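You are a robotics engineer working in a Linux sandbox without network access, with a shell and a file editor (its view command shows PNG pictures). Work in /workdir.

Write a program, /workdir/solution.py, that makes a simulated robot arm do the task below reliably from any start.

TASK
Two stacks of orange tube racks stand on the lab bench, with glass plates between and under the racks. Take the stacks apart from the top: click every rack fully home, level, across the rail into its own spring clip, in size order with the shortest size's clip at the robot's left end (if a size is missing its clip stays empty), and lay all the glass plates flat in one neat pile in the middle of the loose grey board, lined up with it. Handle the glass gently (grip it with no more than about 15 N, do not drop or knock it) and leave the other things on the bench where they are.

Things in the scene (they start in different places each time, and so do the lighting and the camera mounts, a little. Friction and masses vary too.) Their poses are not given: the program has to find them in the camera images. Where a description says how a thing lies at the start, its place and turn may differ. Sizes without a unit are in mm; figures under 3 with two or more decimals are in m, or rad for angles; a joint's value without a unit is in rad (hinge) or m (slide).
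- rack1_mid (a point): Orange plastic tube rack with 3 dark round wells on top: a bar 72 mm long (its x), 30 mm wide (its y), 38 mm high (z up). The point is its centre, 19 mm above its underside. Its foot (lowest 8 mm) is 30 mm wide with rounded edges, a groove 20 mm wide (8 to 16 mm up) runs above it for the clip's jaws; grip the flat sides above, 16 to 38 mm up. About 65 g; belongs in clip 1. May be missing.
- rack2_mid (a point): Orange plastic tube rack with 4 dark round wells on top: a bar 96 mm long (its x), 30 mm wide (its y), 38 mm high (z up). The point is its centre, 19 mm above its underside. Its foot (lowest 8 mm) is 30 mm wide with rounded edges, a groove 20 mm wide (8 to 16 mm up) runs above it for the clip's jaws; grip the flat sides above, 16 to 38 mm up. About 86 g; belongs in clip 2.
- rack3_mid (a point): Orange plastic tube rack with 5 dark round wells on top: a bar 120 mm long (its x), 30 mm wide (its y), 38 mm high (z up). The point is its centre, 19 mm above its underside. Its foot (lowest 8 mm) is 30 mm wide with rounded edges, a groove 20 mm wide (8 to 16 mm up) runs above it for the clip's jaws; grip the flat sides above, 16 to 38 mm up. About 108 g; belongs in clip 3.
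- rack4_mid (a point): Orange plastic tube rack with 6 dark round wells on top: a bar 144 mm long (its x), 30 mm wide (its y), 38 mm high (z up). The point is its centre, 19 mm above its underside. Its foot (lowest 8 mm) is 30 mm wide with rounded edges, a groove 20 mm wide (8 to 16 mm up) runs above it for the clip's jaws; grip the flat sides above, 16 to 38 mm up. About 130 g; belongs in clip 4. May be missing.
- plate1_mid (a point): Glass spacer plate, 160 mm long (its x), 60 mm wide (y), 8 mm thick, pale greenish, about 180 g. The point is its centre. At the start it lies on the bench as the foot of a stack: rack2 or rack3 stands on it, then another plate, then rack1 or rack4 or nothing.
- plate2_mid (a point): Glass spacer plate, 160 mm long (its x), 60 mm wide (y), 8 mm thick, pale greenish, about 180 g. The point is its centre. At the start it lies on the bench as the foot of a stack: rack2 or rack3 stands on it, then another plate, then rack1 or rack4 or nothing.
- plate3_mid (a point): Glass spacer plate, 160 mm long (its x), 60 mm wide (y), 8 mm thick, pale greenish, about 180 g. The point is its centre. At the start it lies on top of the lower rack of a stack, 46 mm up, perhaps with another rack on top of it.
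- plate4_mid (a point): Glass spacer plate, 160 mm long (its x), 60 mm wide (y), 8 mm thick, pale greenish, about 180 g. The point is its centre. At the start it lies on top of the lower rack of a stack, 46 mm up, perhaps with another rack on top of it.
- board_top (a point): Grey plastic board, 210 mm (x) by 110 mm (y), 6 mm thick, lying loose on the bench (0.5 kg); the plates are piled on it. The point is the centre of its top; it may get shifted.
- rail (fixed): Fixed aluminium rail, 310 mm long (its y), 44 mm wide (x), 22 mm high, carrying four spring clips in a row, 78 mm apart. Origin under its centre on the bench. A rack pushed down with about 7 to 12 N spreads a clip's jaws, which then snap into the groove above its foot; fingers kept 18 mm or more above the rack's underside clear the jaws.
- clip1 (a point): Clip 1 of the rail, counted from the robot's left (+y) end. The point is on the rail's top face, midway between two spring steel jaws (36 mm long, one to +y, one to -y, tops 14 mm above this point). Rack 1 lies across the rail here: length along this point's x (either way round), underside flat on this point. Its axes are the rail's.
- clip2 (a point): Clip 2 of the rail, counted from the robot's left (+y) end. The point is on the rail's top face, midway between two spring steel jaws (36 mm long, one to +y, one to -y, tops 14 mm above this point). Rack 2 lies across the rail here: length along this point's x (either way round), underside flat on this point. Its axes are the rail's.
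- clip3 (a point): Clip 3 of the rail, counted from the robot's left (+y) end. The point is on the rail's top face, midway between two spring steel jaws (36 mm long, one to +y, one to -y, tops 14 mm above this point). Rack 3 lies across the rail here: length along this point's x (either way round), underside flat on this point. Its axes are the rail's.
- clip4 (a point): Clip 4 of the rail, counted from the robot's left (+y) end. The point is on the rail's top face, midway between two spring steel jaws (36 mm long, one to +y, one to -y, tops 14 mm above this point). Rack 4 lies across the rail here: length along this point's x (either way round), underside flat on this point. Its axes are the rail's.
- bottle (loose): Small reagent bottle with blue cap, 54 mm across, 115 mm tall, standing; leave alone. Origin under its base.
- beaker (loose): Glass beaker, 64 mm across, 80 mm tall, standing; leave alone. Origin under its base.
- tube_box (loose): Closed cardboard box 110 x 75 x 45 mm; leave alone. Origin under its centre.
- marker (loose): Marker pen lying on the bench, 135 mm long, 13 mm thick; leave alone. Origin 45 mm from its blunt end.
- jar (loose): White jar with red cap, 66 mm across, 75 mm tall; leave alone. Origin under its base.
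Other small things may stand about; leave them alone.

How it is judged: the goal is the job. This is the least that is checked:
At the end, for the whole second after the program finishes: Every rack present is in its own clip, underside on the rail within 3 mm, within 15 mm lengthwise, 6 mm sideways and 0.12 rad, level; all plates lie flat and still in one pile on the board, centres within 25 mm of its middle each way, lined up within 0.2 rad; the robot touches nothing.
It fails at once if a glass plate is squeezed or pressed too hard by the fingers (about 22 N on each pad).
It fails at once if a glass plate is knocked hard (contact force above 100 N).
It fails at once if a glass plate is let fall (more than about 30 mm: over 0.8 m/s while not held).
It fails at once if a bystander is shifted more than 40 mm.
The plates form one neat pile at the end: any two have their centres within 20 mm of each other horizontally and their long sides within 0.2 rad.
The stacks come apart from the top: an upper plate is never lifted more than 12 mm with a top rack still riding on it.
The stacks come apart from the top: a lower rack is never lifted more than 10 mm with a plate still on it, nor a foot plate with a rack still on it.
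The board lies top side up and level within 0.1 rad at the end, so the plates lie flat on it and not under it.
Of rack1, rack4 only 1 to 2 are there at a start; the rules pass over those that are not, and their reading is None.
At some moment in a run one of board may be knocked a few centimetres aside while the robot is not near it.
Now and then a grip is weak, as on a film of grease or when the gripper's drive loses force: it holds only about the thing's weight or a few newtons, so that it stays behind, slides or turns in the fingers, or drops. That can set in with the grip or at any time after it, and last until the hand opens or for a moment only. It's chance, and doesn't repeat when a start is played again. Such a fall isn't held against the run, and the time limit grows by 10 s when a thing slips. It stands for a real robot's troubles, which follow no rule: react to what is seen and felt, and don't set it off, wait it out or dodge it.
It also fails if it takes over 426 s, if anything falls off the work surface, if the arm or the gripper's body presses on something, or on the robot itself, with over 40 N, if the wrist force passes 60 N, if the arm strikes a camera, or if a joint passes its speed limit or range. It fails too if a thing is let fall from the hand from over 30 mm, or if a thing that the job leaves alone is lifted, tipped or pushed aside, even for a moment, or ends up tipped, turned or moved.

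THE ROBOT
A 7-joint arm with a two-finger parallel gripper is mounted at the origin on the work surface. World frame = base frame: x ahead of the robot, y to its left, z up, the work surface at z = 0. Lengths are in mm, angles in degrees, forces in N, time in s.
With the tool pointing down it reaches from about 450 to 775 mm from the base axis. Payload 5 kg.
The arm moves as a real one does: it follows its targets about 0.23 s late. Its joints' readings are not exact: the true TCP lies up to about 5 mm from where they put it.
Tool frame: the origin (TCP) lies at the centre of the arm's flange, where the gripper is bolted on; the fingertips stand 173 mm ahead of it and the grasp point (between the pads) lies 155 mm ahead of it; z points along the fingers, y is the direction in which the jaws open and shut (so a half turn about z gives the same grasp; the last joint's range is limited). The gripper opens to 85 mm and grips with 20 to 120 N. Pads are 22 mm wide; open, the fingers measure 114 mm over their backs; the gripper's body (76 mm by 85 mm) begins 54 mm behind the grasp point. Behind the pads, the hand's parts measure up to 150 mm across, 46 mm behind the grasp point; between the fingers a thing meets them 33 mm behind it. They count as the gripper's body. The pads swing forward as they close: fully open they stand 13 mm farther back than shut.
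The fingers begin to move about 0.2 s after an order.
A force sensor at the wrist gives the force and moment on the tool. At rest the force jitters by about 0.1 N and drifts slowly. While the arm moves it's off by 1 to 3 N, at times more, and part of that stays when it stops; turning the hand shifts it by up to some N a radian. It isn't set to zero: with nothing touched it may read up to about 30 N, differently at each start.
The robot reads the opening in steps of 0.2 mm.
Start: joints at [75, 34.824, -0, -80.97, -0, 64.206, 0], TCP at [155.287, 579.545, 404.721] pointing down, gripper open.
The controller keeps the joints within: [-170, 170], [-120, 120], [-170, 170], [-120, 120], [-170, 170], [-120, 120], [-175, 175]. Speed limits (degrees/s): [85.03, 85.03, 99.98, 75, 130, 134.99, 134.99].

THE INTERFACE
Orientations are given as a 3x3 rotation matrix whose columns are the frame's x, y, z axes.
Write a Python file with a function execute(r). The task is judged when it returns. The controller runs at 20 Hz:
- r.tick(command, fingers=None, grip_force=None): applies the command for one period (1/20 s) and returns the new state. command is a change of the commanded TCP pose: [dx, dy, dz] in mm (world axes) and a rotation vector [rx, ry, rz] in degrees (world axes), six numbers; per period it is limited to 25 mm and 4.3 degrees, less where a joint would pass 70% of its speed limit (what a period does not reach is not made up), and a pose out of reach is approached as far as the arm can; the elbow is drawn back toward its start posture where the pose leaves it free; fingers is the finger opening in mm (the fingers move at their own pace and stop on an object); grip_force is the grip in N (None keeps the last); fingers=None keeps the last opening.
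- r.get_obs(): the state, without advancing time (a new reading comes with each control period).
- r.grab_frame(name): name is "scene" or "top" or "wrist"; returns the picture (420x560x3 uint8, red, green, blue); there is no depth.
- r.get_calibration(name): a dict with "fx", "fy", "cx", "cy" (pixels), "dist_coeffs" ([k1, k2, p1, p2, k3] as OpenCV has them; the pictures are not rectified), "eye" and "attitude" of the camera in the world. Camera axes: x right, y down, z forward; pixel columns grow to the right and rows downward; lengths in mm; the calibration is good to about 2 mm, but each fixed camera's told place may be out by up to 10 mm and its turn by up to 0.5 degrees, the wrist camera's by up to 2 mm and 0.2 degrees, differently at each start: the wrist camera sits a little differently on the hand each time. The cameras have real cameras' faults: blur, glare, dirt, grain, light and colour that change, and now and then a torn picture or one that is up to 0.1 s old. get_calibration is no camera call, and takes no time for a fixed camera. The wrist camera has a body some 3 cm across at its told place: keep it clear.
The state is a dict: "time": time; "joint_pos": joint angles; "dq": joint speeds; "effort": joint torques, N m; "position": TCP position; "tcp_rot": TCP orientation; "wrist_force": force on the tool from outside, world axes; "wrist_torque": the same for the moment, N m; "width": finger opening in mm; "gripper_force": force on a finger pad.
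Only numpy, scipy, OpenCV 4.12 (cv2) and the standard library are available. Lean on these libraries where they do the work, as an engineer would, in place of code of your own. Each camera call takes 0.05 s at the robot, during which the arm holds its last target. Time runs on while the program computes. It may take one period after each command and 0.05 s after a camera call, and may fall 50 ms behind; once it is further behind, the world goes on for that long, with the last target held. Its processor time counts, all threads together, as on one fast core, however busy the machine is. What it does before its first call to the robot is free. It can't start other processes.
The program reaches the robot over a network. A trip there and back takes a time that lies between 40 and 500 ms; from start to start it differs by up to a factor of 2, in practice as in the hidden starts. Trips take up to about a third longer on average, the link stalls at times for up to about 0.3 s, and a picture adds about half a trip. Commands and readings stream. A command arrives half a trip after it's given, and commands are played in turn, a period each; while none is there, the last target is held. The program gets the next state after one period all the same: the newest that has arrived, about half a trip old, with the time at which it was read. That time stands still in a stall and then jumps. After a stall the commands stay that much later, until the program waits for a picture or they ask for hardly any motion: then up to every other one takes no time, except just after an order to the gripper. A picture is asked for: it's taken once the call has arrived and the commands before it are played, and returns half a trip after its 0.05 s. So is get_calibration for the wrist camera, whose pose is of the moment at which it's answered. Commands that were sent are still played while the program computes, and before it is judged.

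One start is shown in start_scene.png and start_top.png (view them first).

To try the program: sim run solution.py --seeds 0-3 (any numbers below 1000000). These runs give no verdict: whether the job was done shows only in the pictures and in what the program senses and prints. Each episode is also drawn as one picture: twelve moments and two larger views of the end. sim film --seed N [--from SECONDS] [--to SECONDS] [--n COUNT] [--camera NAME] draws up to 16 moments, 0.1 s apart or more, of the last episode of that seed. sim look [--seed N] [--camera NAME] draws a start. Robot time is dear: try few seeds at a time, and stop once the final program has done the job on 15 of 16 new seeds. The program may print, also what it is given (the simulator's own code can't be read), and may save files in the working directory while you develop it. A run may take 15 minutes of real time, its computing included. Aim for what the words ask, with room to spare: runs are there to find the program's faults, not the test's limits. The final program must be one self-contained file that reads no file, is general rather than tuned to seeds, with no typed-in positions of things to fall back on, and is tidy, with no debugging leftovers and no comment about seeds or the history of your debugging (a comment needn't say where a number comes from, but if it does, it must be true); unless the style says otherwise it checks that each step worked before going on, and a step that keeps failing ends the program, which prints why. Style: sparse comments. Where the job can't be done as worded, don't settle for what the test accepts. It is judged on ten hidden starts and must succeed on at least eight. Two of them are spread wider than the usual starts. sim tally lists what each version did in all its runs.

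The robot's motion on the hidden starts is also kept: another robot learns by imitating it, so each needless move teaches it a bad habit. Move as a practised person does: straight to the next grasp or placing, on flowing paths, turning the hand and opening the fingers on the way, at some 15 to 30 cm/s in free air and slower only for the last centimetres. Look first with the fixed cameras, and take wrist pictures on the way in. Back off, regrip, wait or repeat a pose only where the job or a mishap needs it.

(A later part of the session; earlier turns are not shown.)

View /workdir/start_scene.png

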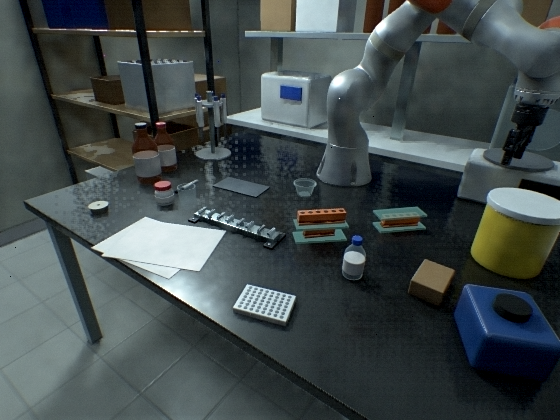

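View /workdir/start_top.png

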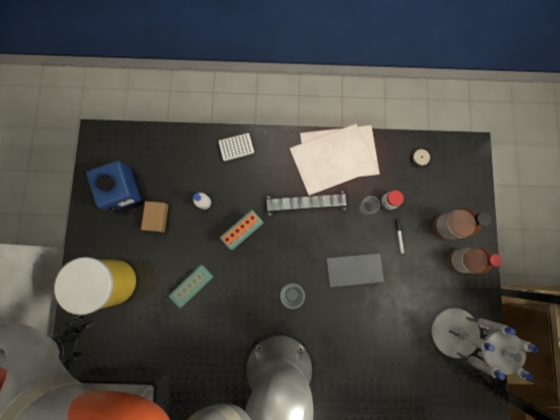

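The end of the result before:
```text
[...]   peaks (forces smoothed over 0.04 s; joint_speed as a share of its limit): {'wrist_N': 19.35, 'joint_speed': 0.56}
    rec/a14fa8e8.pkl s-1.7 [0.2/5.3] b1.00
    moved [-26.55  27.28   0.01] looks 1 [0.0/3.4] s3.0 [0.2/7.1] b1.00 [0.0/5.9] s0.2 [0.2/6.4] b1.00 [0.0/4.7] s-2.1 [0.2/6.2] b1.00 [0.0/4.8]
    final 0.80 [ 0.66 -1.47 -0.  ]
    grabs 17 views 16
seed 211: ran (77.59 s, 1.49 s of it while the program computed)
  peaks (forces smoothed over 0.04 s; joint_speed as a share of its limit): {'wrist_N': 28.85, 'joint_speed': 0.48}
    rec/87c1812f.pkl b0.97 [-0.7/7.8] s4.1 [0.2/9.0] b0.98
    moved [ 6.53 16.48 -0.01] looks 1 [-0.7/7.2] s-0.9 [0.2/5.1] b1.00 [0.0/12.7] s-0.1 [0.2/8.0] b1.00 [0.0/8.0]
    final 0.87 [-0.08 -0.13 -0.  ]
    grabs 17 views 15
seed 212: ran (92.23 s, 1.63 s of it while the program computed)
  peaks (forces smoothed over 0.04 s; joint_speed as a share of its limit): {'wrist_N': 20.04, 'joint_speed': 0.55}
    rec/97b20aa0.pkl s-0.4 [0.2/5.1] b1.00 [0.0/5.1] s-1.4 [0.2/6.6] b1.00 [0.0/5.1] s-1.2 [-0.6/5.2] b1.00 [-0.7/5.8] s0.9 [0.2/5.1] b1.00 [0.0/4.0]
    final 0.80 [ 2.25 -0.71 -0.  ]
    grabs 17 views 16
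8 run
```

```bash
cd /workdir && wc solution.py && sed -n 1,420p solution.py
```

```bash
cd /workdir && sed -n 421,900p solution.py
```

```bash
cd /workdir && sed -n '901,$p' solution.py; sim tally
```

```text
 1057  6152 51228 solution.py
"""Take two stacks of tube racks and glass plates apart: racks into their clips, plates onto the board."""
from dataclasses import dataclass, replace

import cv2
import numpy as np
from scipy.ndimage import gaussian_filter1d, map_coordinates, maximum_filter1d
from scipy.optimize import least_squares
from scipy.spatial.transform import Rotation

cv2.setNumThreads(1)

PLATE = (160.0, 60.0, 8.0)
BOARD = (210.0, 110.0, 6.0)
RAIL = (44.0, 310.0, 22.0)
RACK_W, RACK_H, WELL_PITCH, WELL_RADIUS = 30.0, 38.0, 24.0, 7.5
CLIP_PITCH = 78.0


class Failure(Exception):
    pass


def turn(yaw):
    return np.array([[np.cos(yaw), -np.sin(yaw)], [np.sin(yaw), np.cos(yaw)]])


def nearest_half_turn(yaw, to):
    return to + (yaw - to + np.pi / 2) % np.pi - np.pi / 2


@dataclass
class Box:
    """A cuboid; pose is x, y, z of the centre of its top face, then yaw, pitch, roll."""
    size: tuple
    pose: np.ndarray
    score: float = 0.0

    @staticmethod
    def level(size, xy, top, yaw, score=0.0):
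        return Box(size, np.array([*xy, top, yaw, 0.0, 0.0]), score)

    xy = property(lambda self: self.pose[:2])
    top = property(lambda self: self.pose[2])
    yaw = property(lambda self: self.pose[3])
    rot = property(lambda self: Rotation.from_euler("ZYX", self.pose[3:]).as_matrix())

    def world(self, points):
        return np.asarray(points) @ self.rot.T + self.pose[:3]

    def local(self, points):
        return (np.asarray(points) - self.pose[:3]) @ self.rot

    def corners(self, grow=0.0):
        l, w, h = self.size[0] / 2 + grow, self.size[1] / 2 + grow, self.size[2]
        return self.world([(x, y, z) for z in (0, -h) for x, y in ((l, w), (-l, w), (-l, -w), (l, -w))])


def rack_size(wells):
    return (wells * WELL_PITCH, RACK_W, RACK_H)


def well_count(rack):
    return round(rack.size[0] / WELL_PITCH)


# ---------------------------------------------------------------- vision

class View:
    """An undistorted picture with its camera, and a mask of the pixels that are not hidden."""

    def __init__(self, picture, cal):
        k = np.array([[cal["fx"], 0, cal["cx"]], [0, cal["fy"], cal["cy"]], [0, 0, 1.0]])
        self.eye, attitude = np.asarray(cal["eye"]), np.asarray(cal["attitude"])
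        self.matrix = k @ np.c_[attitude.T, -attitude.T @ self.eye]
        maps = cv2.initUndistortRectifyMap(k, np.asarray(cal["dist_coeffs"]), None, k, picture.shape[1::-1], cv2.CV_32FC1)
        self.rgb = cv2.remap(picture.astype(np.float32), *maps, cv2.INTER_LINEAR, borderMode=cv2.BORDER_REPLICATE)
        self.log = np.log(cv2.GaussianBlur(self.rgb, (0, 0), 0.8) + 15)
        sample = self.log[::8, ::8].reshape(-1, 3)
        self.log -= np.median(sample - sample.mean(1, keepdims=True), 0)
        red, green, blue = cv2.split(self.log)
        self.bright = (red + green + blue) / 3
        self.green = np.clip((np.minimum(green - red, 2 * (green - blue) + 0.12) - 0.02) / 0.1, 0, 1)
        self.orange = np.clip((np.minimum(red - green, 3 * (green - blue) + 0.15) - 0.08) / 0.2, 0, 1)
        self.coloured = np.maximum(self.green, self.orange)
        smooth = cv2.GaussianBlur(self.rgb, (0, 0), 1.0)
        self.grain = max(0.3, *(np.median(np.linalg.norm(np.diff(smooth, axis=a)[::5, ::5], axis=2)) / 2 for a in (0, 1)))
        self.clear = np.zeros(picture.shape[:2], np.float32)
        self.clear[6:-6, 6:-6] = 1

    def project(self, points):
        p = points @ self.matrix[:, :3].T + self.matrix[:, 3]
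        return p[:, :2] / np.maximum(p[:, 2:], 1.0)

    def hide(self, points):
        hull = cv2.convexHull(np.clip(self.project(points), -5000, 5000).astype(np.int32))
        cv2.fillConvexPoly(self.clear, hull, 0)

    def plan(self, image, z, centre, yaw, size, res):
        """The image mapped onto a level plane, and the affine map from its pixels to world x, y."""
        n = (np.asarray(size) / res).astype(int) | 1
        axes = turn(yaw) * res
        to_world = np.c_[axes, centre - axes @ (n // 2)]
        homography = self.matrix @ np.vstack([to_world, [0, 0, z], [0, 0, 1]])
        flags = cv2.INTER_LINEAR | cv2.WARP_INVERSE_MAP
        return cv2.warpPerspective(image, homography, tuple(n), flags=flags, borderMode=cv2.BORDER_REPLICATE), to_world

    def sample(self, image, pixels):
        return map_coordinates(image, [pixels[..., 1], pixels[..., 0]], order=1, mode="nearest")

    def mean_on(self, image, box):
        weight, value = (self.plan(a, box.top, box.xy, box.yaw, np.array(box.size[:2]) - 6, 2.0)[0] for a in (self.clear, image))
        return float((weight * value).sum() / (weight.sum() + 1e-6))


def shifted(image, dx, dy):
    return cv2.warpAffine(image, np.array([[1.0, 0, -dx], [0, 1.0, -dy]]), image.shape[1::-1])


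def odd(n):
    return int(n) | 1


def find_outline(view, guess, reach, swing, res=1.5):
    """The best match of a level box's top outline within reach (mm) and swing (rad) of the guess."""
    l, w = guess.size[0] / res, guess.size[1] / res
    size = np.array(guess.size[:2]) + 2 * reach + 8 * res
    step = 3.0 * res / max(guess.size[:2])
    layers = np.dstack([view.log, view.clear])
    best = replace(guess, score=-1.0)
    for yaw in guess.yaw + step * np.arange(-round(swing / step), round(swing / step) + 1):
        plan, to_world = view.plan(layers, guess.top, guess.xy, yaw, size, res)
        score = 0
        for dx, dy, length in ((1, 0, w), (0, 1, l)):
            slope = cv2.blur(cv2.Sobel(plan, cv2.CV_32F, dx, dy, scale=0.25), (1 + 8 * dy, 1 + 8 * dx))
            strength = np.sqrt(cv2.transform(slope * slope, np.array([[1, 1, 1, 0]]) / 3))
            for sign in (1, -1):
                edge = strength / (strength + 0.08)
                if guess.size == PLATE:
                    greener_inside = np.maximum(sign * (slope[..., 0] - slope[..., 1]), 0)
                    edge = 0.6 * edge + 0.4 * greener_inside / (greener_inside + 0.02)
                edge[plan[..., 3] < 0.99] = 0.38
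                edge = cv2.blur(edge, (odd(length * dy), odd(length * dx)))
                score = score + shifted(edge, sign * dx * l / 2, sign * dy * w / 2) * (length / (l + w) + 0.5) / 4
        if guess.size == PLATE:
            score += 0.15 * cv2.blur(view.plan(view.coloured, guess.top, guess.xy, yaw, size, res)[0], (odd(l), odd(w)))
        mask = np.zeros(score.shape, np.uint8)
        cv2.circle(mask, (score.shape[1] // 2, score.shape[0] // 2), int(reach / res), 1, -1)
        _, value, _, at = cv2.minMaxLoc(score, mask)
        if value > best.score:
            best = Box.level(guess.size, to_world @ [*at, 1], guess.top, yaw, value)
    return best


def rim_points(box, eye, silhouette=True):
    """Points along a box's outline as seen from eye, with their outward normals, in the box's frame."""
    points, normals, half = [], [], np.array(box.size[:2]) / 2
    for axis in (0, 1):
        for sign in (1, -1):
            side_seen = sign * box.local(eye)[axis] > half[axis]
            if side_seen and not silhouette:
                continue
            along = np.linspace(2 - half[1 - axis], half[1 - axis] - 2, int(np.clip(half[1 - axis] / 1.2, 16, 44)))
            p = np.zeros((len(along), 3))
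            p[:, axis], p[:, 1 - axis], p[:, 2] = sign * half[axis], along, -box.size[2] * side_seen
            points.append(p)
            normals.append(np.tile(np.eye(3)[axis] * sign, (len(p), 1)))
    return np.vstack(points), np.vstack(normals)


def well_points(rack):
    angle = np.linspace(0, 2 * np.pi, 16, endpoint=False)
    ring = np.c_[np.cos(angle), np.sin(angle), 0 * angle]
    n = well_count(rack)
    centres = [((i - (n - 1) / 2) * WELL_PITCH, 0, 0) for i in range(n)]
    return np.vstack([c + WELL_RADIUS * ring for c in centres]), np.tile(-ring, (n, 1))


def fit_edges(view, box, points, normals, freedom, ranges=(5, 3, 2)):
    """Pull the pose onto the picture's edges. freedom is the spread allowed to each pose value.
    The score is the share of the visible points that lie on an edge, in the worse of the two directions."""
    start, freedom = box.pose.copy(), np.array([*freedom, 1.0])
    free = np.flatnonzero(freedom)
    tangents = np.cross([0, 0, 1.0], normals)
    channels = cv2.split(view.rgb)

    def posed(u):
        change = np.zeros(7)
        change[free] = u * freedom[free]
        return replace(box, pose=start + change[:6]), change[6]

    u, score = np.zeros(len(free)), 0.0
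    for reach in ranges:
        now, _ = posed(u)
        at = view.project(now.world(points))
        along = view.project(now.world(points + tangents)) - at
        along /= np.linalg.norm(along, axis=1, keepdims=True)
        across = along[:, ::-1] * [-1, 1]
        seen = (view.sample(view.clear, at + reach * across) > 0.99) & (view.sample(view.clear, at - reach * across) > 0.99)
        if seen.sum() < 12:
            return replace(now, score=0.0)
        at, along, across, model = at[seen], along[seen], across[seen], points[seen]
        offsets = np.arange(-reach - 3, reach + 3.1, 0.5)
        grid = at[:, None, None] + offsets[:, None, None] * across[:, None, None] + np.array([-1.5, 0, 1.5])[:, None] * along[:, None, None]
        profile = np.stack([view.sample(c, grid).mean(2) for c in channels])
        change = gaussian_filter1d(profile, 2.0, axis=2, order=1)[..., 5:-5]
        slope = np.linalg.norm(change, axis=0)
        outward = np.sign(np.sum((view.project(now.world(model + normals[seen])) - at) * across, 1))
        merit = slope * (0.01 + (slope == maximum_filter1d(slope, 3)))
        if box.size == PLATE:
            greener_inside = np.maximum(outward[:, None] * (change[0] - change[1]), 0)
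            merit *= 0.15 + greener_inside / (greener_inside + 0.1 * slope + 1e-6)
        peak = merit[:, 1:-1].argmax(1) + 1
        before, top, after = (slope[np.arange(len(peak)), peak + i] for i in (-1, 0, 1))
        weight = ((top > before) & (top > after)) * top / (top + 2.5 * view.grain)
        offset = offsets[5:-5][peak] + 0.25 * np.clip((after - before) / np.maximum(2 * top - before - after, 1e-6), -1, 1)
        found = at + offset[:, None] * across

        def misfit(u):
            fitted, bloom = posed(u)
            return np.sum((view.project(fitted.world(model)) - found) * across, 1) + bloom * outward

        u = least_squares(lambda u: np.r_[weight * misfit(u), 0.4 * u], u, loss="cauchy", f_scale=reach / 5, max_nfev=6).x
        on_edge, at_end = (np.abs(misfit(u)) < 1.0) & (weight > 0.5), np.abs(normals[seen, 0]) > 0.7
        score = min(on_edge[group].sum() / max(group.sum(), 7) for group in (at_end, ~at_end))
    return replace(posed(u)[0], score=score)


def fit_slab(view, box, freedom, **options):
    return fit_edges(view, box, *rim_points(box, view.eye), freedom, **options)


def well_contrast(plan, res):
    """How much darker a well-sized disc is than the dimmest side of the ring round it."""
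    y, x = np.mgrid[-10:11, -10:11] * res
    radius = np.hypot(x, y)
    ring = (radius > 9) & (radius < 12)
    shade = cv2.transform(plan[..., :3], np.array([[0.7, 0.3, 0.0]]))
    disc, *sides = (cv2.filter2D(shade, -1, np.float32(m) / m.sum()) for m in (radius < 5.5, *(ring & (a > 0.7 * radius) for a in (x, -x, y, -y))))
    return np.min(sides, axis=0) - disc


def well_rows(view, centre, top, reach, res=1.25):
    """Rows of two or more wells near the given height. Colour is not asked for: glare bleaches the racks."""
    plan, to_world = view.plan(np.dstack([view.log, view.clear]), top, centre, 0, [2 * reach + 150] * 2, res)
    dark = well_contrast(plan, res) * (plan[..., 3] > 0.5)
    rows, cols = np.nonzero((dark == cv2.dilate(dark, np.ones((13, 13)))) & (dark > 0.06))
    depth, spots = dark[rows, cols], np.c_[cols, rows, np.ones(len(rows))] @ to_world.T
    left = list(np.argsort(-depth)[:40])
    while left:
        alike, best = [i for i in left if depth[i] > 0.3 * depth[left[0]]], left[:1]
        for second in alike:
            if 0.78 < np.linalg.norm(spots[second] - spots[left[0]]) / WELL_PITCH < 1.25:
                row = [left[0], second]
                for _ in range(2):
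                    while (miss := np.linalg.norm(spots[alike] - 2 * spots[row[-1]] + spots[row[-2]], axis=1)).min() < 3.5:
                        row.append(alike[miss.argmin()])
                    row.reverse()
                best = max(best, row, key=len)
        left = [i for i in left if i not in best]
        if 2 <= len(best) <= 6:
            yield spots[best]


def whole_rack(view, row, counts, res=1.2):
    """The rack that a row of wells belongs to. Glare can hide wells, so faint ones and the rack's ends are weighed too."""
    slot, known = round(WELL_PITCH / res), well_count(row)
    plan, _ = view.plan(np.dstack([view.log, view.clear]), row.top, row.xy, row.yaw, (14 * WELL_PITCH, 50), res)
    middle = plan.shape[0] // 2
    dark = well_contrast(plan, res)[middle - 1:middle + 2].max(0).clip(0)
    wells = maximum_filter1d(dark / (dark + 0.04), 3)
    step = np.linalg.norm(cv2.Sobel(plan[..., :3], cv2.CV_32F, 1, 0, scale=0.25), axis=2)
    step = np.minimum(step[middle - 10:middle - 3].mean(0), step[middle + 4:middle + 11].mean(0))
    ends = maximum_filter1d(step / (step + 0.08), 5)
    hidden = plan[middle, :, 3] < 0.5
    wells[hidden], ends[hidden] = 0.4, 0.4
    options = []
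    for count in counts:
        for before in range(count - known + 1):
            shift = (count - known) / 2 - before
            start = round(plan.shape[1] // 2 + (shift - count / 2) * slot)
            borders = ends[start:start + count * slot + 1:slot]
            score = np.sum(wells[start + slot // 2:start + count * slot:slot] - 0.4) + borders[0] + borders[-1] - np.sum((borders[1:-1] - 0.4).clip(0))
            options.append(Box(rack_size(count), np.r_[row.world([shift * WELL_PITCH, 0, 0]), row.pose[3:]], score))
    return max(options, key=lambda rack: rack.score, default=None)


def find_racks(view, centre, top, reach, counts, pitch=0.0):
    """Upright racks with any of the given numbers of wells; pitch is the slant they may have."""
    racks = []
    for spots in well_rows(view, centre, top, reach):
        span = spots[-1] - spots[0]
        middle = view.eye + (np.r_[spots.mean(0), top] - view.eye) * WELL_PITCH * (len(spots) - 1) / np.linalg.norm(span)
        row = fit_rack(view, Box.level(rack_size(len(spots)), middle[:2], middle[2], np.arctan2(span[1], span[0])), (5, 5, 10, 0.1, 0, 0))
        rack = whole_rack(view, row, counts) if row.score > (0.33 if pitch else 0.5) else None
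        if rack and np.linalg.norm(rack.xy - centre) < reach:
            rack = fit_rack(view, rack, (5, 5, 10, 0.1, pitch, 0), ranges=(4, 3, 2))
            if rack.score > 0.45 and all(np.linalg.norm(rack.pose[:3] - other.pose[:3]) > 25 for other in racks):
                racks.append(rack)
    return racks


def fit_rack(view, rack, freedom, **options):
    return fit_edges(view, rack, *well_points(rack), freedom, **options)


def rim_contrast(image, size, res, band):
    """Inside minus outside along each side of a rectangle centred on each pixel: two long sides, two ends."""
    l, w, b = size[0] / res, size[1] / res, odd(band / res)
    sides = []
    for strip, (dx, dy), half in ((cv2.blur(image, (odd(0.9 * l), b)), (0, 1), w / 2), (cv2.blur(image, (b, odd(0.8 * w))), (1, 0), l / 2)):
        for sign in (1, -1):
            inside, outside = sign * (half - b / 2 - 0.3), sign * (half + b / 2 + 0.3)
            sides.append(shifted(strip, dx * inside, dy * inside) - shifted(strip, dx * outside, dy * outside))
    return np.array(sides)


def glass_score(view):
    def score(plan, res):
        colour, green, bright = cv2.split(plan)
        rim = rim_contrast(colour, (164, 64), res, 12) + np.clip(rim_contrast(bright, (164, 64), res, 12), 0, 0.3)
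        return rim.mean(0) * np.minimum(5 * cv2.blur(green, (odd(160 / res), odd(64 / res))), 1)
    return np.dstack([view.coloured, view.green, view.bright]), score


def board_score(view):
    def score(plan, res):
        rim = np.sqrt(np.clip(np.abs(rim_contrast(plan, BOARD, res, 8)), 0, 0.4))
        rough = cv2.blur(np.abs(plan - cv2.blur(plan, (9, 9))), (odd(170 / res), odd(70 / res)))
        return rim.mean(0) + rim.min(0) - 3 * rough
    return view.bright, score


def rail_score(view):
    def score(plan, res):
        rim = np.sqrt(np.clip(rim_contrast(plan, RAIL[1::-1], res, 12), 0, 0.8))
        return rim[:2].min(0) + 0.25 * rim[2:].sum(0)
    return view.bright, score


def scan(view, scorer, size, top, centre, span, yaws, count, apart=90.0, res=4.0):
    """The best separate places for a box within the arm's reach and a window (x, y span) around centre."""
    image, score = scorer(view)
    found = []
    for yaw in yaws:
        extent = np.abs(turn(yaw)) @ span + [max(size) + 40, min(size[:2]) + 40]
        plan, to_world = view.plan(image, top, centre, yaw, extent, res)
        scores = score(plan, res)
        rows, cols = np.nonzero(scores == cv2.dilate(scores, np.ones((15, 15))))
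        values, places = scores[rows, cols], np.c_[cols, rows, np.ones(len(rows))] @ to_world.T
        radius = np.linalg.norm(places, axis=1)
        values[(np.abs(places - centre) > np.divide(span, 2)).any(1) | (radius < 340) | (radius > 820)] = -1
        found += [Box.level(size, places[i], top, yaw, float(values[i])) for i in np.argsort(-values)[:count] if values[i] > 0]
    best = []
    for box in sorted(found, key=lambda b: -b.score):
        if len(best) < count and all(np.linalg.norm(box.xy - other.xy) > apart for other in best):
            best.append(box)
    return best


BENCH_CENTRE, BENCH_SPAN = np.array([530.0, 0.0]), np.array([580.0, 1200.0])


def half_turn(step):
    return np.radians(np.arange(0, 180, step))


def board_likeness(view, guess, reach):
    """The board fitted near the guess, scored by a sharp outline around a plain, colourless inside."""
    board = find_outline(view, guess, reach, 0.09, 3.0)
    inside = view.plan(view.log, board.top, board.xy, board.yaw, (190, 90), 4.0)[0]
    inside = cv2.blur(inside, (3, 3))
    patchy = np.abs(inside - cv2.blur(inside, (15, 15))).mean()
    coloured = view.mean_on(view.coloured, board)
    return replace(board, score=board.score - 5 * patchy - 0.5 * coloured)


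def find_board(top, scene, centre, span, others):
    boards = scan(top, board_score, BOARD, BOARD[2], centre, span, half_turn(7.5), 6)
    boards = [board_likeness(top, b, 12) for b in boards if all(np.linalg.norm(b.xy - o.xy) > 70 for o in others)]
    boards = sorted(boards, key=lambda b: -b.score)[:2]
    return max(boards, key=lambda b: b.score + 0.5 * board_likeness(scene, b, 35).score, default=None)


def survey(top, scene):
    """Rough poses of the two stacks, the board and the rail; the scene camera helps rank what the top camera proposes."""
    stacks = scan(top, glass_score, PLATE, 48, BENCH_CENTRE, BENCH_SPAN, half_turn(12), 4)
    for stack in stacks:
        stack.score += 0.5 * min(scene.mean_on(scene.green, stack), 0.4)
    stacks.sort(key=lambda b: -b.score)
    stacks = stacks[:1] + [s for s in stacks[1:] if np.linalg.norm(s.xy - stacks[0].xy) > 140][:1]
    rails = scan(top, rail_score, RAIL, RAIL[2], BENCH_CENTRE, BENCH_SPAN, np.radians(np.arange(62, 119, 4)), 1)
    board = find_board(top, scene, BENCH_CENTRE, BENCH_SPAN, stacks + rails)
    if len(stacks) < 2 or stacks[1].score < 0.35 or board is None or not rails:
        return None
    rail = find_outline(top, Box.level(RAIL, rails[0].xy, RAIL[2], rails[0].yaw - np.pi / 2), 10, 0.04, 2.5)
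    return [find_outline(top, Box.level(PLATE, s.xy, 54, s.yaw), 10, 0.15, 2.5) for s in stacks], board, rail


# ---------------------------------------------------------------- arm

PERIOD = 0.05
TIP_REACH = 175.2       # flange to the shut fingertips, as felt
FAST, SLOW = 280.0, 70.0
CRUISE = 132.0          # height that clears the tallest thing on the bench
UP = np.array([0, 0, 1.0, 0, 0, 0])
FLIP = np.diag([1.0, -1.0, -1.0])


def tip_lift(opening):
    """How far the fingertips stand back from where they are when shut."""
    return 57.24 - np.sqrt(57.5 ** 2 - (opening / 2 - 5.5) ** 2)


def sag(xy):
    """How much lower the fingertips are than the joints say: the arm gives as it reaches out."""
    return 0.003 * (np.linalg.norm(xy) - 510)


def frame(pose):
    return Box((0, 0, 0), np.asarray(pose, float))
```

```text


def flange(pose):
    rot = frame(pose).rot @ FLIP
    return pose[:3] - TIP_REACH * rot[:, 2], rot


def hand_boxes(pose, opening):
    """Fingers, their links and the palm of a hand whose shut fingertips are at pose."""
    hand, lift, y = frame(pose), tip_lift(opening), opening / 2
    parts = [(24, y, y + 15, lift), (28, y, y + 24, lift + 33), (30, 0.55 * y + 4, y + 33, lift + 45), (22, 0, y, 72)]
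    return [Box((length, outer - inner, 85 - low), np.r_[hand.world([0, side * (inner + outer) / 2, 85]), pose[3:]])
            for length, inner, outer, low in parts for side in (1, -1)]


def clearance(movers, obstacles):
    """The least gap, seen from above, between movers coming straight down and the obstacles they come level with."""
    least = np.inf
    for a in movers:
        for b in obstacles:
            pa, pb = a.corners(), b.corners()
            if pa[:, 2].min() < pb[:, 2].max() + 3:
                axes = np.hstack([turn(a.yaw), turn(b.yaw)])
                pa, pb = pa[:, :2] @ axes, pb[:, :2] @ axes
                least = min(least, np.maximum(pa.min(0) - pb.max(0), pb.min(0) - pa.max(0)).max())
    return least


def elbow_angle(pose):
    position, rot = flange(pose)
    span = np.linalg.norm(position - 126 * rot[:, 2] - [0, 0, 360])
    return np.arccos(np.clip((span ** 2 - 420 ** 2 - 400 ** 2) / (2 * 420 * 400), -1, 1))


def wrist_twist(xy, yaw):
    return abs(np.arctan2(xy[1], xy[0]) - yaw)


def within_reach(pose):
    radius = np.linalg.norm(pose[:2])
    return np.r_[pose[:2] * np.clip(radius, 413, 770) / radius, pose[2:]]


def path_length(a, b):
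    return float(np.linalg.norm((b - a) * [1, 1, 1, 215, 215, 215]))


class Slip(Exception):
    """The thing is not, or may not be, where it should be; it is to be looked for near xy."""

    def __init__(self, what, xy):
        super().__init__(what)
        self.xy = np.array(xy)


class Arm:
    """Streams fingertip poses (as in Box). Goals pass through a moving average that rounds corners and ramps speed."""

    def __init__(self, robot):
        self.robot = robot
        cal = robot.get_calibration("wrist")
        self.state = robot.get_obs()
        rot = self.state["tcp_rot"]
        self.camera = dict(cal, eye=rot.T @ (cal["eye"] - self.state["position"]), attitude=rot.T @ cal["attitude"])
        self.height_bias = 0.0
        self.window = np.hanning(10)[1:-1] / np.hanning(10).sum()
        self.sent = np.zeros(6)
        self.anchor()
        self.opening = self.state["width"]
        self.holding = False
        self.history = []

    def pose_in(self, state):
        rot = state["tcp_rot"]
        angles = Rotation.from_matrix(rot @ FLIP).as_euler("ZYX")
        angles[0] += 2 * np.pi * round((self.sent[3] - angles[0]) / (2 * np.pi))
        return np.r_[state["position"] + TIP_REACH * rot[:, 2], angles]

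    def anchor(self):
        self.sent = self.pose_in(self.state)
        self.goals = [self.sent] * len(self.window)

    @property
    def goal(self):
        return self.goals[-1]

    def step(self, goal):
        self.goals = self.goals[1:] + [goal]
        pose = self.window @ np.array(self.goals)
        (p0, r0), (p1, r1) = flange(self.sent), flange(pose)
        self.sent = pose
        command = np.r_[p1 - p0, Rotation.from_matrix(r1 @ r0.T).as_rotvec(degrees=True)]
        self.state = self.robot.tick(command, fingers=self.opening, grip_force=20)
        if not self.history or self.state["time"] > self.history[-1]["time"]:
            self.history.append(self.state)
        if self.holding and all(s["gripper_force"] < 0.05 for s in self.history[-3:]):
            self.holding = False
            raise Slip("slipped out of the fingers", self.pose_in(self.history[-3])[:2])

    def follow(self, poses, speed):
        poses = np.array([self.goal, *poses])
        spans = [max(path_length(a, b) / speed, abs(elbow_angle(a) - elbow_angle(b)) / 0.8, 1e-6) for a, b in zip(poses, poses[1:])]
        times = np.r_[0, np.cumsum(spans)]
        for t in np.linspace(0, times[-1], int(np.ceil(times[-1] / PERIOD - 1e-3)) + 1)[1:]:
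            self.step(np.array([np.interp(t, times, column) for column in poses.T]))

    def travel(self, to, hang=0.0, opening=None):
        """Arc over everything on the bench to a pose; hang is how far a load reaches below the fingertips."""
        start = self.goal
        distance = path_length(start * [1, 1, 0, 1, 0, 0], to * [1, 1, 0, 1, 0, 0])
        if opening is not None:
            self.follow([start + UP * max(85 - start[2], 0)], FAST)
            start, self.opening = self.goal, opening
        if distance < 30:
            return self.follow([to], FAST)
        path = np.linspace(start, to, 25)
        radius = np.linalg.norm(path[:, :2], axis=1)
        ends = np.linspace(radius[0], radius[-1], 25)
        sag = (ends - radius).max()
        path[:, :2] *= ((radius + (ends - radius) * np.clip((450 - radius.min()) / max(sag, 1), 0, 1)) / radius)[:, None]
        done = np.linspace(0, distance, 25)
        arc = np.minimum(np.minimum(max(start[2], 98 + hang) + done, max(to[2], 70 + hang) + done[::-1]), max(CRUISE + hang, start[2]))
        path[:, 2] = np.maximum(path[:, 2], arc)
        self.follow([*path, to], FAST)

    def hold(self, ticks):
        for _ in range(ticks):
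            self.step(self.goal)

    def finish(self):
        while np.abs(self.goals[0] - self.goal).max() > 0:
            self.step(self.goal)

    def wait_for(self, condition, ticks=40):
        for _ in range(ticks):
            if condition():
                return True
            self.step(self.goal)
        return condition()

    def at_rest(self):
        return np.abs(self.state["dq"]).max() < 0.35

    def look(self):
        """Come to rest and take a wrist picture, with the hand masked out."""
        self.finish()
        self.hold(8)
        for _ in range(4):
            picture = self.robot.grab_frame("wrist")
            self.state = self.robot.get_obs()
            pose = self.pose_in(self.state)
            if path_length(pose, self.sent) < 0.3:
                break
        else:
            self.anchor()
        position, rot = flange(pose - UP * self.height_bias)
        view = View(picture, dict(self.camera, eye=position + rot @ self.camera["eye"], attitude=rot @ self.camera["attitude"]))
        for part in hand_boxes(pose - UP * self.height_bias, min(self.state["width"], 85)):
            view.hide(part.corners(1.5))
        return view


# ---------------------------------------------------------------- the job

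PLATE_BITE, RACK_BITE = 5.0, 13.0           # how far the fingertips reach below a thing's top
PLATE_SQUEEZE, RACK_SQUEEZE = 0.62, 0.7     # the pads give about 17 N per mm of squeeze
SPARE_OPENING, RELEASE_OPENING = 16.0, PLATE[1] + 6
UPPER_PLATE_TOP = 2 * PLATE[2] + RACK_H
JAW_STIFFNESS = 2.3                         # N per mm that a rack is off its clip's centre
RAIL_BLOOM = 1.2                            # how far the bright rail's ends seem to overstep the real ones
ATTEMPTS = 5


def is_plate(thing):
    return thing.size == PLATE


def name(thing):
    return "a plate" if is_plate(thing) else f"rack {well_count(thing) - 2}"


def moved(box, by):
    return replace(box, pose=box.pose + np.r_[by, np.zeros(6 - len(by))])


def at_height(box, top):
    return Box.level(box.size, box.xy, top, box.yaw)


def tilt(box):
    return np.hypot(*box.pose[4:])


def offset_in(box, other):
    """Where other lies in box's frame, as x, y and the turn between their long sides."""
    return np.r_[box.local(other.pose[:3])[:2], nearest_half_turn(other.yaw - box.yaw, 0)]


def carried(thing, before, after):
    """Where a thing ends up that rides on a support moving from before to after."""
    x, y, twist = offset_in(before, thing)
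    return Box.level(thing.size, after.world([x, y, 0])[:2], thing.top, after.yaw + twist)


def lies_at(place, thing, within):
    return np.all(np.abs(offset_in(place, thing)) < within) and abs(thing.top - place.top) < (4.5 if is_plate(thing) else 7) and tilt(thing) < 0.1


def shifts(step, most):
    return sorted(step * np.arange(-(most // step), most // step + 1), key=abs)


def roomiest(options, room, enough):
    """The first option with enough room, or else the one with the most."""
    return next((option for option in options if room(option) >= enough), None) or max(options, key=room)


def see_plate(view, guess, reach, swing, freedom=(5, 5, 5, 0.1, 0, 0), ranges=(5, 3, 2)):
    plate = fit_slab(view, find_outline(view, guess, reach, swing), freedom, ranges=ranges)
    glassy = view.mean_on(view.green, plate) > 0.1 or view.mean_on(view.bright, plate) > np.log(235)
    return plate if plate.score > 0.5 and glassy else None


def see_loose_plates(view, centre, reach):
    """Plates at any height and slant."""
    plates = []
    for blob in scan(view, glass_score, PLATE, 25, centre, (2 * reach, 2 * reach), half_turn(12), 3, apart=35):
        ray = (blob.pose[:3] - view.eye) / (blob.top - view.eye[2])
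        guesses = [find_outline(view, Box.level(PLATE, (view.eye + ray * (top - view.eye[2]))[:2], top, blob.yaw), 20, 0.2, 2.5) for top in (8, 23, 38, 54, 70)]
        for guess in sorted(guesses, key=lambda g: -g.score)[:2]:
            plate = see_plate(view, guess, 4, 0, (8, 8, 10, 0.15, 0.2, 0.2), (12, 8, 5, 3, 2))
            if plate:
                plates.append(plate)
    return plates


class Job:
    def __init__(self, robot):
        for _ in range(3):
            self.overview, scene = (View(robot.grab_frame(camera), robot.get_calibration(camera)) for camera in ("top", "scene"))
            found = survey(self.overview, scene)
            if found:
                break
        else:
            raise Failure("the stacks, the board and the rail were not all found")
        self.stacks, self.board, self.rail = found
        self.arm = Arm(robot)
        self.rail_measured = False
        self.seated, self.pile = {}, []
        self.grip = np.zeros(3)

    def run(self):
        # A stack close to the rail goes first, before racks in the clips hem it in.
        def room(stack):
            foot = at_height(stack, PLATE[2])
            return min(clearance([foot, *hand_boxes(foot.pose - 10 * UP, 72)], self.all_seats()), 25)

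        self.stacks.sort(key=lambda stack: (room(stack), np.linalg.norm(stack.xy - self.arm.goal[:2])))
        while self.stacks:
            self.take_apart()
        self.check_pile()

    def take_apart(self):
        rack, plate = self.survey_stack()
        if rack:
            self.stow(rack)
            plate = self.locate(plate)
        self.stacks[0] = at_height(plate, PLATE[2] + RACK_H)
        self.stow(plate)
        wells = [count for count in (4, 5) if count not in self.seated]
        rack = self.locate(Box.level(rack_size(wells[0]), plate.xy, PLATE[2] + RACK_H, plate.yaw), wells)
        self.stacks[0] = at_height(plate, PLATE[2])
        self.stow(rack)
        plate = self.locate(Box.level(PLATE, (plate.xy + rack.xy) / 2, PLATE[2], plate.yaw), swing=0.7)
        self.stacks.pop(0)
        self.stow(plate)

    def stow(self, thing):
        for _ in range(ATTEMPTS):
            try:
                self.pick(thing)
                return self.lay(thing) if is_plate(thing) else self.click(thing)
            except Slip as slip:
                print(f"{name(thing).capitalize()} {slip}; looking for it.")
                thing = self.recover(thing, slip.xy)
                if self.accept(thing):
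                    return
        raise Failure(f"{name(thing)} could not be put in its place in {ATTEMPTS} attempts")

    def seat(self, wells, along=0.0):
        return Box.level(rack_size(wells), self.rail.world([along, (4.5 - wells) * CLIP_PITCH, 0])[:2], RAIL[2] + RACK_H, self.rail.yaw)

    def all_seats(self):
        return [self.seat(wells) for wells in range(3, 7)]

    def pile_place(self):
        top = BOARD[2] + PLATE[2] * (len(self.pile) + 1)
        if self.pile:
            return at_height(self.pile[-1], top)
        middle = Box.level(PLATE, self.board.xy, top, self.board.yaw)
        return roomiest(self.off_the_rail(middle, 12), lambda place: clearance([place], self.all_seats()), 8.0)

    def off_the_rail(self, box, most):
        """The box, and copies moved ever farther from the rail."""
        away = self.rail.rot[:2, 0] * np.sign(self.rail.local(box.pose[:3])[0])
        return [moved(box, away * distance) for distance in range(0, most + 1, 3)]

    def room_to_lay(self, place, yaw):
        return clearance([place, *hand_boxes(self.hand_for(place, yaw), RELEASE_OPENING)], self.seated.values())

    def yaw_to_lay(self, yaw):
        return min(nearest_half_turn(self.board.yaw, yaw) + np.pi * np.array([-1, 0, 1]),
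                   key=lambda y: abs(y - yaw) + 20 * max(wrist_twist(self.board.xy, y) - 2.5, 0))

    # ------------------------------------------------------------ looking

    def hand_yaw(self, thing, onward):
        """Of the ways round to grasp a thing, the one with the least turning there and on to the yaw onward(yaw)."""
        def cost(yaw):
            return abs(yaw - self.arm.goal[3]) + 1.2 * abs(onward(yaw) - yaw) + 20 * max(wrist_twist(thing.xy, yaw) - 2.3, 0)
        return min(nearest_half_turn(thing.yaw, 0) + np.pi * np.array([-1, 0, 1]), key=cost)

    def look(self):
        view = self.arm.look()
        for rack in self.seated.values():
            view.hide(rack.corners(2))
        return view

    def look_at(self, thing, height=0.0, for_rail=False, aside=0.0):
        to_board = is_plate(thing) and not for_rail
        yaw = self.hand_yaw(thing, lambda y: nearest_half_turn(self.board.yaw, y) if to_board else self.rail.yaw)
        pose = np.r_[thing.xy + turn(yaw) @ [-12, aside], max(height, 122, thing.top + 70), yaw, 0, 0]
        self.arm.travel(within_reach(pose), opening=thing.size[1] + SPARE_OPENING)
        return self.look()

    def survey_stack(self):
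        """The top rack, if any, and the upper plate of the next stack. The plate's known height sets the camera's."""
        stack = self.stacks[0]
        rack_expected = self.overview.mean_on(self.overview.orange, replace(stack, size=(150, 56, 0))) > 0.05
        for aside in (0, 45, -45):
            view = self.look_at(stack, 150 + abs(aside), True, aside)
            racks = [r for r in find_racks(view, stack.xy, UPPER_PLATE_TOP + RACK_H, 75, (3, 6)) if r.top > UPPER_PLATE_TOP + 20]
            for rack in racks:
                view.hide(rack.corners(1))
            plate = see_plate(view, stack, 35, 0.45)
            plate = plate if plate and abs(plate.top - stack.top) < 9 else None
            if racks or plate and not rack_expected:
                break
        if not racks and not plate:
            raise Failure("the top of a stack could not be made out")
        self.arm.height_bias += 0.7 * (plate.top - UPPER_PLATE_TOP if plate else racks[0].top - UPPER_PLATE_TOP - RACK_H)
        self.stacks[0] = plate = at_height(plate or stack, UPPER_PLATE_TOP)
        if not self.seated:
            self.correct_overview(0.6 * (plate.xy - stack.xy))
        return (at_height(racks[0], UPPER_PLATE_TOP + RACK_H) if racks else None), plate

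    def correct_overview(self, error):
        """The top camera misplaces all things by much the same amount: shift those not yet seen from close by."""
        self.rail = moved(self.rail, error)
        self.stacks[1:] = [moved(stack, error) for stack in self.stacks[1:]]
        if not self.pile:
            self.board = moved(self.board, error)

    def locate(self, guess, wells=(), swing=0.4):
        """The next thing down in a stack: a plate, or a rack with one of the given numbers of wells."""
        view = self.look_at(guess)
        if is_plate(guess):
            thing = see_plate(view, guess, 35, swing)
        else:
            thing = next(iter(find_racks(view, guess.xy, guess.top, 70, wells)), None)
        if thing and abs(thing.top - guess.top) < 5.5:
            if is_plate(thing):
                self.arm.height_bias += 0.5 * (thing.top - guess.top)
            return at_height(thing, guess.top)
        return self.recover(guess, guess.xy, wells)

    def sight(self, view, thing, xy, reach, wells):
        """The loose thing of this kind nearest to xy in a picture."""
        if is_plate(thing):
            def known(plate):
                waiting = any(lies_at(stack, plate, (25, 25, 0.5)) for stack in self.stacks[1:])
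                loaded = plate.top < 14 and view.mean_on(view.orange, plate) > 0.15
                return waiting or loaded or any(lies_at(below, plate, (8, 8, 0.1)) for below in self.pile)
            found = [plate for plate in see_loose_plates(view, xy, reach) if not known(plate)]
        else:
            found = [rack for rack in find_racks(view, xy, 55, reach, range(3, 7), 0.3)
                     if well_count(rack) in (wells or [well_count(thing)]) and (rack.score > 0.85 or view.mean_on(view.orange, rack) > 0.2)
                     and not any(rack.top < 52 and np.linalg.norm(rack.xy - stack.xy) < 35 for stack in self.stacks if stack.top > 20)]
        return max(found, key=lambda f: f.score - np.linalg.norm(f.xy - xy) / 500, default=None)

    def recover(self, thing, xy, wells=()):
        """Find a thing that has dropped, stayed behind or shifted, wherever it lies near xy."""
        for centre, height, twist in ((xy, 160, 0), (xy, 240, 0.8), (thing.xy, 240, -0.8)):
            yaw = self.arm.goal[3] + twist * (wrist_twist(centre, self.arm.goal[3] + twist) < 2.6)
            self.arm.travel(within_reach(np.r_[centre - 20 * turn(yaw)[:, 0], height, yaw, 0, 0]), opening=80)
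            found = self.sight(self.look(), thing, centre, 0.8 * height, wells)
            if found and (height > 160 or np.any(np.abs(offset_in(frame(self.arm.goal), found)) > (45, 30, 0.6))):
                found = self.sight(self.look_at(found), thing, found.xy, 40, wells)
            if found:
                return self.settled(found)
        raise Failure(f"{name(thing)} was not found again" + ("" if is_plate(thing) else " standing upright"))

    def settled(self, thing):
        """Pictures give height only roughly: lift a thing onto what is known to be under it, and snap a level one to its support."""
        under = [box.top for box in (self.board, *self.pile) if np.all(np.abs(offset_in(box, thing)[:2]) < np.array(box.size[:2]) / 2)]
        thing = moved(thing, [0, 0, max(max(under, default=0) + thing.size[2] - thing.top, 0)])
        if tilt(thing) > 0.06:
            return thing
        supports = [0, PLATE[2], RAIL[2], PLATE[2] + RACK_H, UPPER_PLATE_TOP, *under]
        top = min((support + thing.size[2] for support in supports), key=lambda top: abs(top - thing.top))
        return at_height(thing, top if abs(top - thing.top) < (3 if is_plate(thing) else 5) else thing.top)

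    def accept(self, thing):
        """Count a thing as done if it was found lying in its place."""
        if is_plate(thing) and lies_at(self.pile_place(), thing, (6, 6, 0.06)):
            self.pile.append(self.pile_place())
        elif not is_plate(thing) and lies_at(self.seat(well_count(thing)), thing, (13, 6, 0.06)):
            self.seated[well_count(thing)] = at_height(thing, RAIL[2] + RACK_H)
        else:
            return False
        return True

    def measure_rail(self, rack):
        """Rail and held rack in one picture, so that the camera's own offset drops out."""
        for attempt in range(3):
            inward = self.rail.world([0, 0.75 * (4.5 - well_count(rack)) * CLIP_PITCH / (1 + attempt), 0])
            self.arm.travel(within_reach(np.r_[inward[:2], 125 + 30 * attempt, self.rail.yaw, 0, 0]), RACK_H - RACK_BITE)
            view, expected = self.look(), self.held(rack)
            in_hand = fit_rack(view, expected, (5, 3, 6, 0.02, 0.05, 0), ranges=(12, 8, 4, 2))
            view.hide(expected.corners(3))
            rail = replace(find_outline(view, self.rail, 30, 0.07), size=(RAIL[0], RAIL[1] + 2 * RAIL_BLOOM, RAIL[2]))
            rail = fit_edges(view, rail, *rim_points(rail, view.eye, False), (5, 5, 1, 0.05, 0, 0))
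            if rail.score > 0.5:
                sideways = offset_in(expected, in_hand)[1] if in_hand.score > 0.45 else 0.0
                self.correct_overview(rail.xy - self.rail.xy)
                self.rail = Box.level(RAIL, rail.world([0, -np.clip(sideways, -3, 3), 0])[:2], RAIL[2], rail.yaw)
                self.rail_measured = True
                return
        raise Failure("the rail could not be made out")

    def measure_board(self, plate):
        """Find the board past the edges of the held plate or, failing that, from one side. The pile rides with it."""
        hand = frame(self.arm.goal)
        sides = sorted((hand.world([-45, y, 0])[:2] for y in (130, -130)), key=lambda xy: abs(np.linalg.norm(xy) - 580))
        for side in (None, *sides):
            if side is not None:
                self.arm.travel(within_reach(np.r_[side, 160, hand.yaw, 0, 0]))
            view = self.look()
            view.hide(self.held(plate).corners(2))
            board = find_outline(view, self.board, 80, 0.2 if side is None else 0.45, 2.0)
            board = fit_slab(view, board, (5, 5, 1, 0.05, 0, 0), ranges=(9, 4, 2))
            if board.score > 0.5:
                self.pile = [carried(below, self.board, board) for below in self.pile]
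                self.board = at_height(board, BOARD[2])
                return
        raise Failure("the board was not found again")

    def check_pile(self):
        view = self.look_at(self.pile[-1], 135)
        board = fit_slab(view, find_outline(view, self.board, 50, 0.3), (5, 5, 1, 0.05, 0, 0))
        top = find_outline(view, carried(self.pile[-1], self.board, board), 22, 0.2)
        if top.score < 0.45 or np.any(np.abs(offset_in(board, top)) > (18, 18, 0.15)):
            raise Failure("the pile is not seen to lie in the middle of the board")

    # ------------------------------------------------------------ handling

    def pick(self, thing):
        arm = self.arm
        width, bite = thing.size[1], PLATE_BITE if is_plate(thing) else RACK_BITE
        yaw = nearest_half_turn(thing.yaw, arm.goal[3])
        if wrist_twist(thing.xy, yaw) > 2.9:
            yaw = nearest_half_turn(yaw, np.arctan2(thing.xy[1], thing.xy[0]))
        thing = replace(thing, pose=np.r_[thing.pose[:3], yaw, np.cos(yaw - thing.yaw) * thing.pose[4:]])
        jaws = at_height(self.rail, RAIL[2] + 14)
        around = [box for box in (jaws, *self.seated.values(), *self.pile[-1:], *self.stacks) if box.top > thing.top - bite]

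        def grasp(along):
            pose = np.r_[thing.world([along, 0, -bite - tip_lift(width)]), thing.pose[3:]]
            return pose + axis * max(0, 2.0 - min(part.corners()[:, 2].min() for part in hand_boxes(pose, width)[:2]))
```

```text
        def room_here(option):
            return clearance(hand_boxes(grasp(option[0]), option[1]), around)

        def room(option):
            if not is_plate(thing) or room_here(option) < 2:
                return room_here(option)
            self.grip = frame(grasp(option[0])).local(thing.pose[:3])
            return min(room_here(option), max(self.room_to_lay(self.pile_place(), self.yaw_to_lay(yaw)), 2))

        axis = np.r_[thing.rot[:, 2], 0, 0, 0]
        option = roomiest([(along, width + spare) for along in shifts(6, min(42, thing.size[0] / 3)) for spare in (SPARE_OPENING, 10)], room, 5.0)
        if room_here(option) < -1:
            raise Failure(f"there is no room for the fingers beside {name(thing)}")
        pose, arm.opening = grasp(option[0]), option[1]
        self.grip = frame(pose).local(thing.pose[:3])
        pose[2] += sag(thing.xy)
        arm.follow([pose + axis * max(bite + 16, 0.45 * (arm.goal[2] - pose[2])), pose + axis * (bite + 14)], 0.8 * FAST)
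        arm.follow([pose], SLOW)
        arm.finish()
        for _ in range(3):
            closed_on_air = not self.close_on(thing) and arm.state["gripper_force"] < 0.05 and arm.state["width"] < width - 0.4
            if not closed_on_air or pose[2] + tip_lift(width) < 6:
                break
            pose, arm.opening = pose - 4 * axis, option[1]
            arm.hold(4)
            arm.follow([pose], SLOW)
            arm.finish()
        if not arm.holding:
            self.let_go(option[1])
            raise Slip("was not gripped firmly", thing.xy)

        # A plate that lies under the end of a seated rack is drawn out before it is lifted.
        free = roomiest(self.off_the_rail(thing, 45), lambda box: clearance([box], self.seated.values()), 3.0)
        if thing.top < RAIL[2] and np.any(free.xy != thing.xy):
            arm.follow([pose + 4 * UP, pose + 4 * UP + free.pose - thing.pose], SLOW)
        arm.follow([arm.goal + 6 * UP], SLOW)

    def close_on(self, thing):
        """Grip by opening, not by the drive's force limit, whose lowest setting is too hard for the glass."""
        arm, width = self.arm, thing.size[1]
        for spare in (4, 2, 1, 0, -PLATE_SQUEEZE if is_plate(thing) else -RACK_SQUEEZE):
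            arm.opening = width + spare
            arm.hold(1)
        widest = width + (0.5 if is_plate(thing) else 7)
        arm.holding = arm.wait_for(lambda: arm.state["gripper_force"] > 5 and arm.state["width"] < widest, 28)
        return arm.holding

    def hand_for(self, place, yaw):
        """The hand pose that puts the held thing at place."""
        return np.r_[place.xy - turn(yaw) @ self.grip[:2], place.top - self.grip[2] + sag(place.xy), yaw, 0, 0]

    def held(self, thing):
        """Where the held thing should now appear to the wrist camera."""
        hand = frame(self.arm.goal - UP * self.arm.height_bias)
        return Box(thing.size, np.r_[hand.world(self.grip), hand.pose[3:]])

    def set_down(self, pose, depths, borne):
        """Come down on pose, then by further small depths until borne(heights, forces) holds for the way down.
        The arm is stiff and its readings come late, so each depth is waited for and none is overrun."""
        arm, first = self.arm, len(self.arm.history) - 1

        def felt():
            states = arm.history[first:]
            heights = np.array([s["position"][2] - TIP_REACH - pose[2] for s in states])
            forces = np.array([s["wrist_force"] for s in states])
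            return heights, forces - np.median(forces[:max(np.sum(heights > 16), 1)], axis=0)

        def arrived(heights, forces, depth):
            return arm.at_rest() and heights[-1] + depth < 0.15 + max(forces[-1, 2], 0) / 25

        for depth in depths:
            arm.follow([pose - UP * depth], 40.0)
            arm.finish()
            arm.wait_for(lambda: borne(*felt()) or arrived(*felt(), depth))
            if borne(*felt()):
                break
        return felt()

    def let_go(self, opening):
        self.arm.holding, self.arm.opening = False, opening
        self.arm.hold(4)
        self.arm.follow([self.arm.goal + 22 * UP], 0.7 * FAST)

    def press_again(self, rack, pose):
        """The rack has slid up in the fingers and sits on the jaws. Regrip it without letting it tip, and push."""
        arm = self.arm
        arm.holding, arm.opening = False, RACK_W + 5
        arm.hold(6)
        arm.follow([pose + 7 * UP], SLOW)
        arm.finish()
        self.close_on(rack)
        arm.follow([pose - 4 * UP], 30.0)
        arm.finish()
        arm.hold(3)

    def click(self, rack):
        """Push a rack into its clip. The jaws first resist, then draw it in, and then the rail stops it."""
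        arm, wells = self.arm, well_count(rack)
        if not self.rail_measured:
            self.measure_rail(rack)
        seat = roomiest([self.seat(wells, along) for along in shifts(3, 12)], lambda s: clearance([s], self.stacks), 4.0)
        if clearance([seat], self.stacks) < 0:
            raise Failure(f"a stack stands in the way of the clip for {name(rack)}")

        def clicked(heights, forces):
            resisted, drawn = forces[(heights > 6) & (heights < 15), 2], forces[(heights > 1) & (heights <= 6), 2]
            return resisted.max(initial=-np.inf) - drawn.min(initial=np.inf) > 4

        def borne(heights, forces):
            return heights[-1] < 3 and forces[-1, 2] > (5 if clicked(heights, forces) else 17) or forces[-1, 2] > 24

        pose = self.hand_for(seat, self.rail.yaw)
        arm.travel(pose + 50 * UP, RACK_H - RACK_BITE)
        arm.follow([pose + 22 * UP], 0.6 * FAST)
        heights, forces = self.set_down(pose, (-0.2, 0.6, 1.4, 2.2, 3.0), borne)
        if not borne(heights, forces) and not clicked(heights, forces):
            self.press_again(rack, pose)
        self.let_go(RACK_W + SPARE_OPENING)
        if not borne(heights, forces) or np.any(forces[heights > 3, 2] > 20):
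            self.rail_measured = False
            raise Slip("was not felt to click home", seat.xy)
        between_jaws = (heights > 2) & (heights < 12)
        if between_jaws.any():
            sideways = np.median(forces[between_jaws] @ self.rail.rot[:, 1])
            self.rail = moved(self.rail, self.rail.rot[:2, 1] * np.clip(sideways / JAW_STIFFNESS, -2.5, 2.5))
        self.seated[wells] = seat

    def lay(self, plate):
        arm, place = self.arm, self.pile_place()
        yaw = self.yaw_to_lay(arm.goal[3])
        crowded = clearance([replace(place, size=(260, 210, 8))], [*self.seated.values(), *self.stacks]) < 0
        hover = Box.level(PLATE, place.xy + 8 * turn(yaw)[:, 0], 76 if crowded else max(54, place.top + 22), yaw)
        arm.travel(within_reach(self.hand_for(hover, yaw)))
        self.measure_board(plate)
        place = self.pile_place()
        yaw = nearest_half_turn(place.yaw, yaw)
        spot = roomiest(self.off_the_rail(place, 24), lambda box: self.room_to_lay(box, yaw), 2.0)
        if self.room_to_lay(spot, yaw) < -1:
            raise Failure("the board lies too close to the racks to lay a plate on it")
        pose = within_reach(self.hand_for(spot, yaw))
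        if crowded or np.linalg.norm(pose[:2] - arm.goal[:2]) > 60:
            arm.travel(np.r_[pose[:2], 62, pose[3:]])
        arm.follow([pose + 10 * UP], 0.6 * FAST)
        _, forces = self.set_down(pose, (0.0, 0.7, 1.4, 2.0), lambda heights, forces: heights[-1] < 4 and forces[-1, 2] > 3)
        self.let_go(RELEASE_OPENING)
        if forces[-1, 2] <= 3:
            raise Slip("was not felt to touch down", spot.xy)
        if np.linalg.norm(spot.xy - place.xy) > 10:
            raise Slip("needs another grip to fit in beside the racks", spot.xy)
        self.pile.append(place)


def execute(r):
    try:
        Job(r).run()
    except Failure as failure:
        print(f"Stopped: {failure}.")
versions 1-7: 12 runs
version 8, dev/run.py: 4 runs, on seeds 8-9,11,18; peak wrist force 60 N, highest fall 2 mm, largest shift of a thing to be left alone 8 mm
version 9, dev/run.py: 4 runs, on seeds 8-9,33,62; peak wrist force 39 N, highest fall 0 mm, largest shift of a thing to be left alone 4 mm
version 10, dev/run_m.py: 1 runs, on seeds 7; peak wrist force 32 N, highest fall 1 mm, largest shift of a thing to be left alone 0 mm
version 11, dev/run_m.py: 1 runs, on seeds 3; peak wrist force 70 N, highest fall 5 mm, largest shift of a thing to be left alone 0 mm
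version 12, dev/run_m.py: 1 runs, on seeds 17; peak wrist force 65 N, highest fall 16 mm, largest shift of a thing to be left alone 0 mm
version 13, dev/run.py: 2 runs, on seeds 47,86; peak wrist force 29 N, highest fall 0 mm, largest shift of a thing to be left alone 0 mm
version 14, dev/run_m.py: 1 runs, on seeds 17; peak wrist force 63 N, highest fall 0 mm, largest shift of a thing to be left alone 0 mm
version 15, dev/run_m.py: 1 runs, on seeds 17; peak wrist force 11 N, highest fall 3 mm, largest shift of a thing to be left alone 0 mm
version 16, dev/run_m.py: 1 runs, on seeds 17; peak wrist force 51 N, highest fall 4 mm, largest shift of a thing to be left alone 0 mm
version 17, dev/run_c.py: 2 runs, on seeds 8,62; peak wrist force 13 N, highest fall 0 mm, largest shift of a thing to be left alone 0 mm
version 18, dev/run.py: 6 runs, on seeds 200-205; peak wrist force 27 N, highest fall 0 mm, largest shift of a thing to be left alone 0 mm
version 19, dev/run.py: 8 runs, on seeds 204,206-212; peak wrist force 30 N, highest fall 0 mm, largest shift of a thing to be left alone 0 mm
The program as it stands hasn't run.
```

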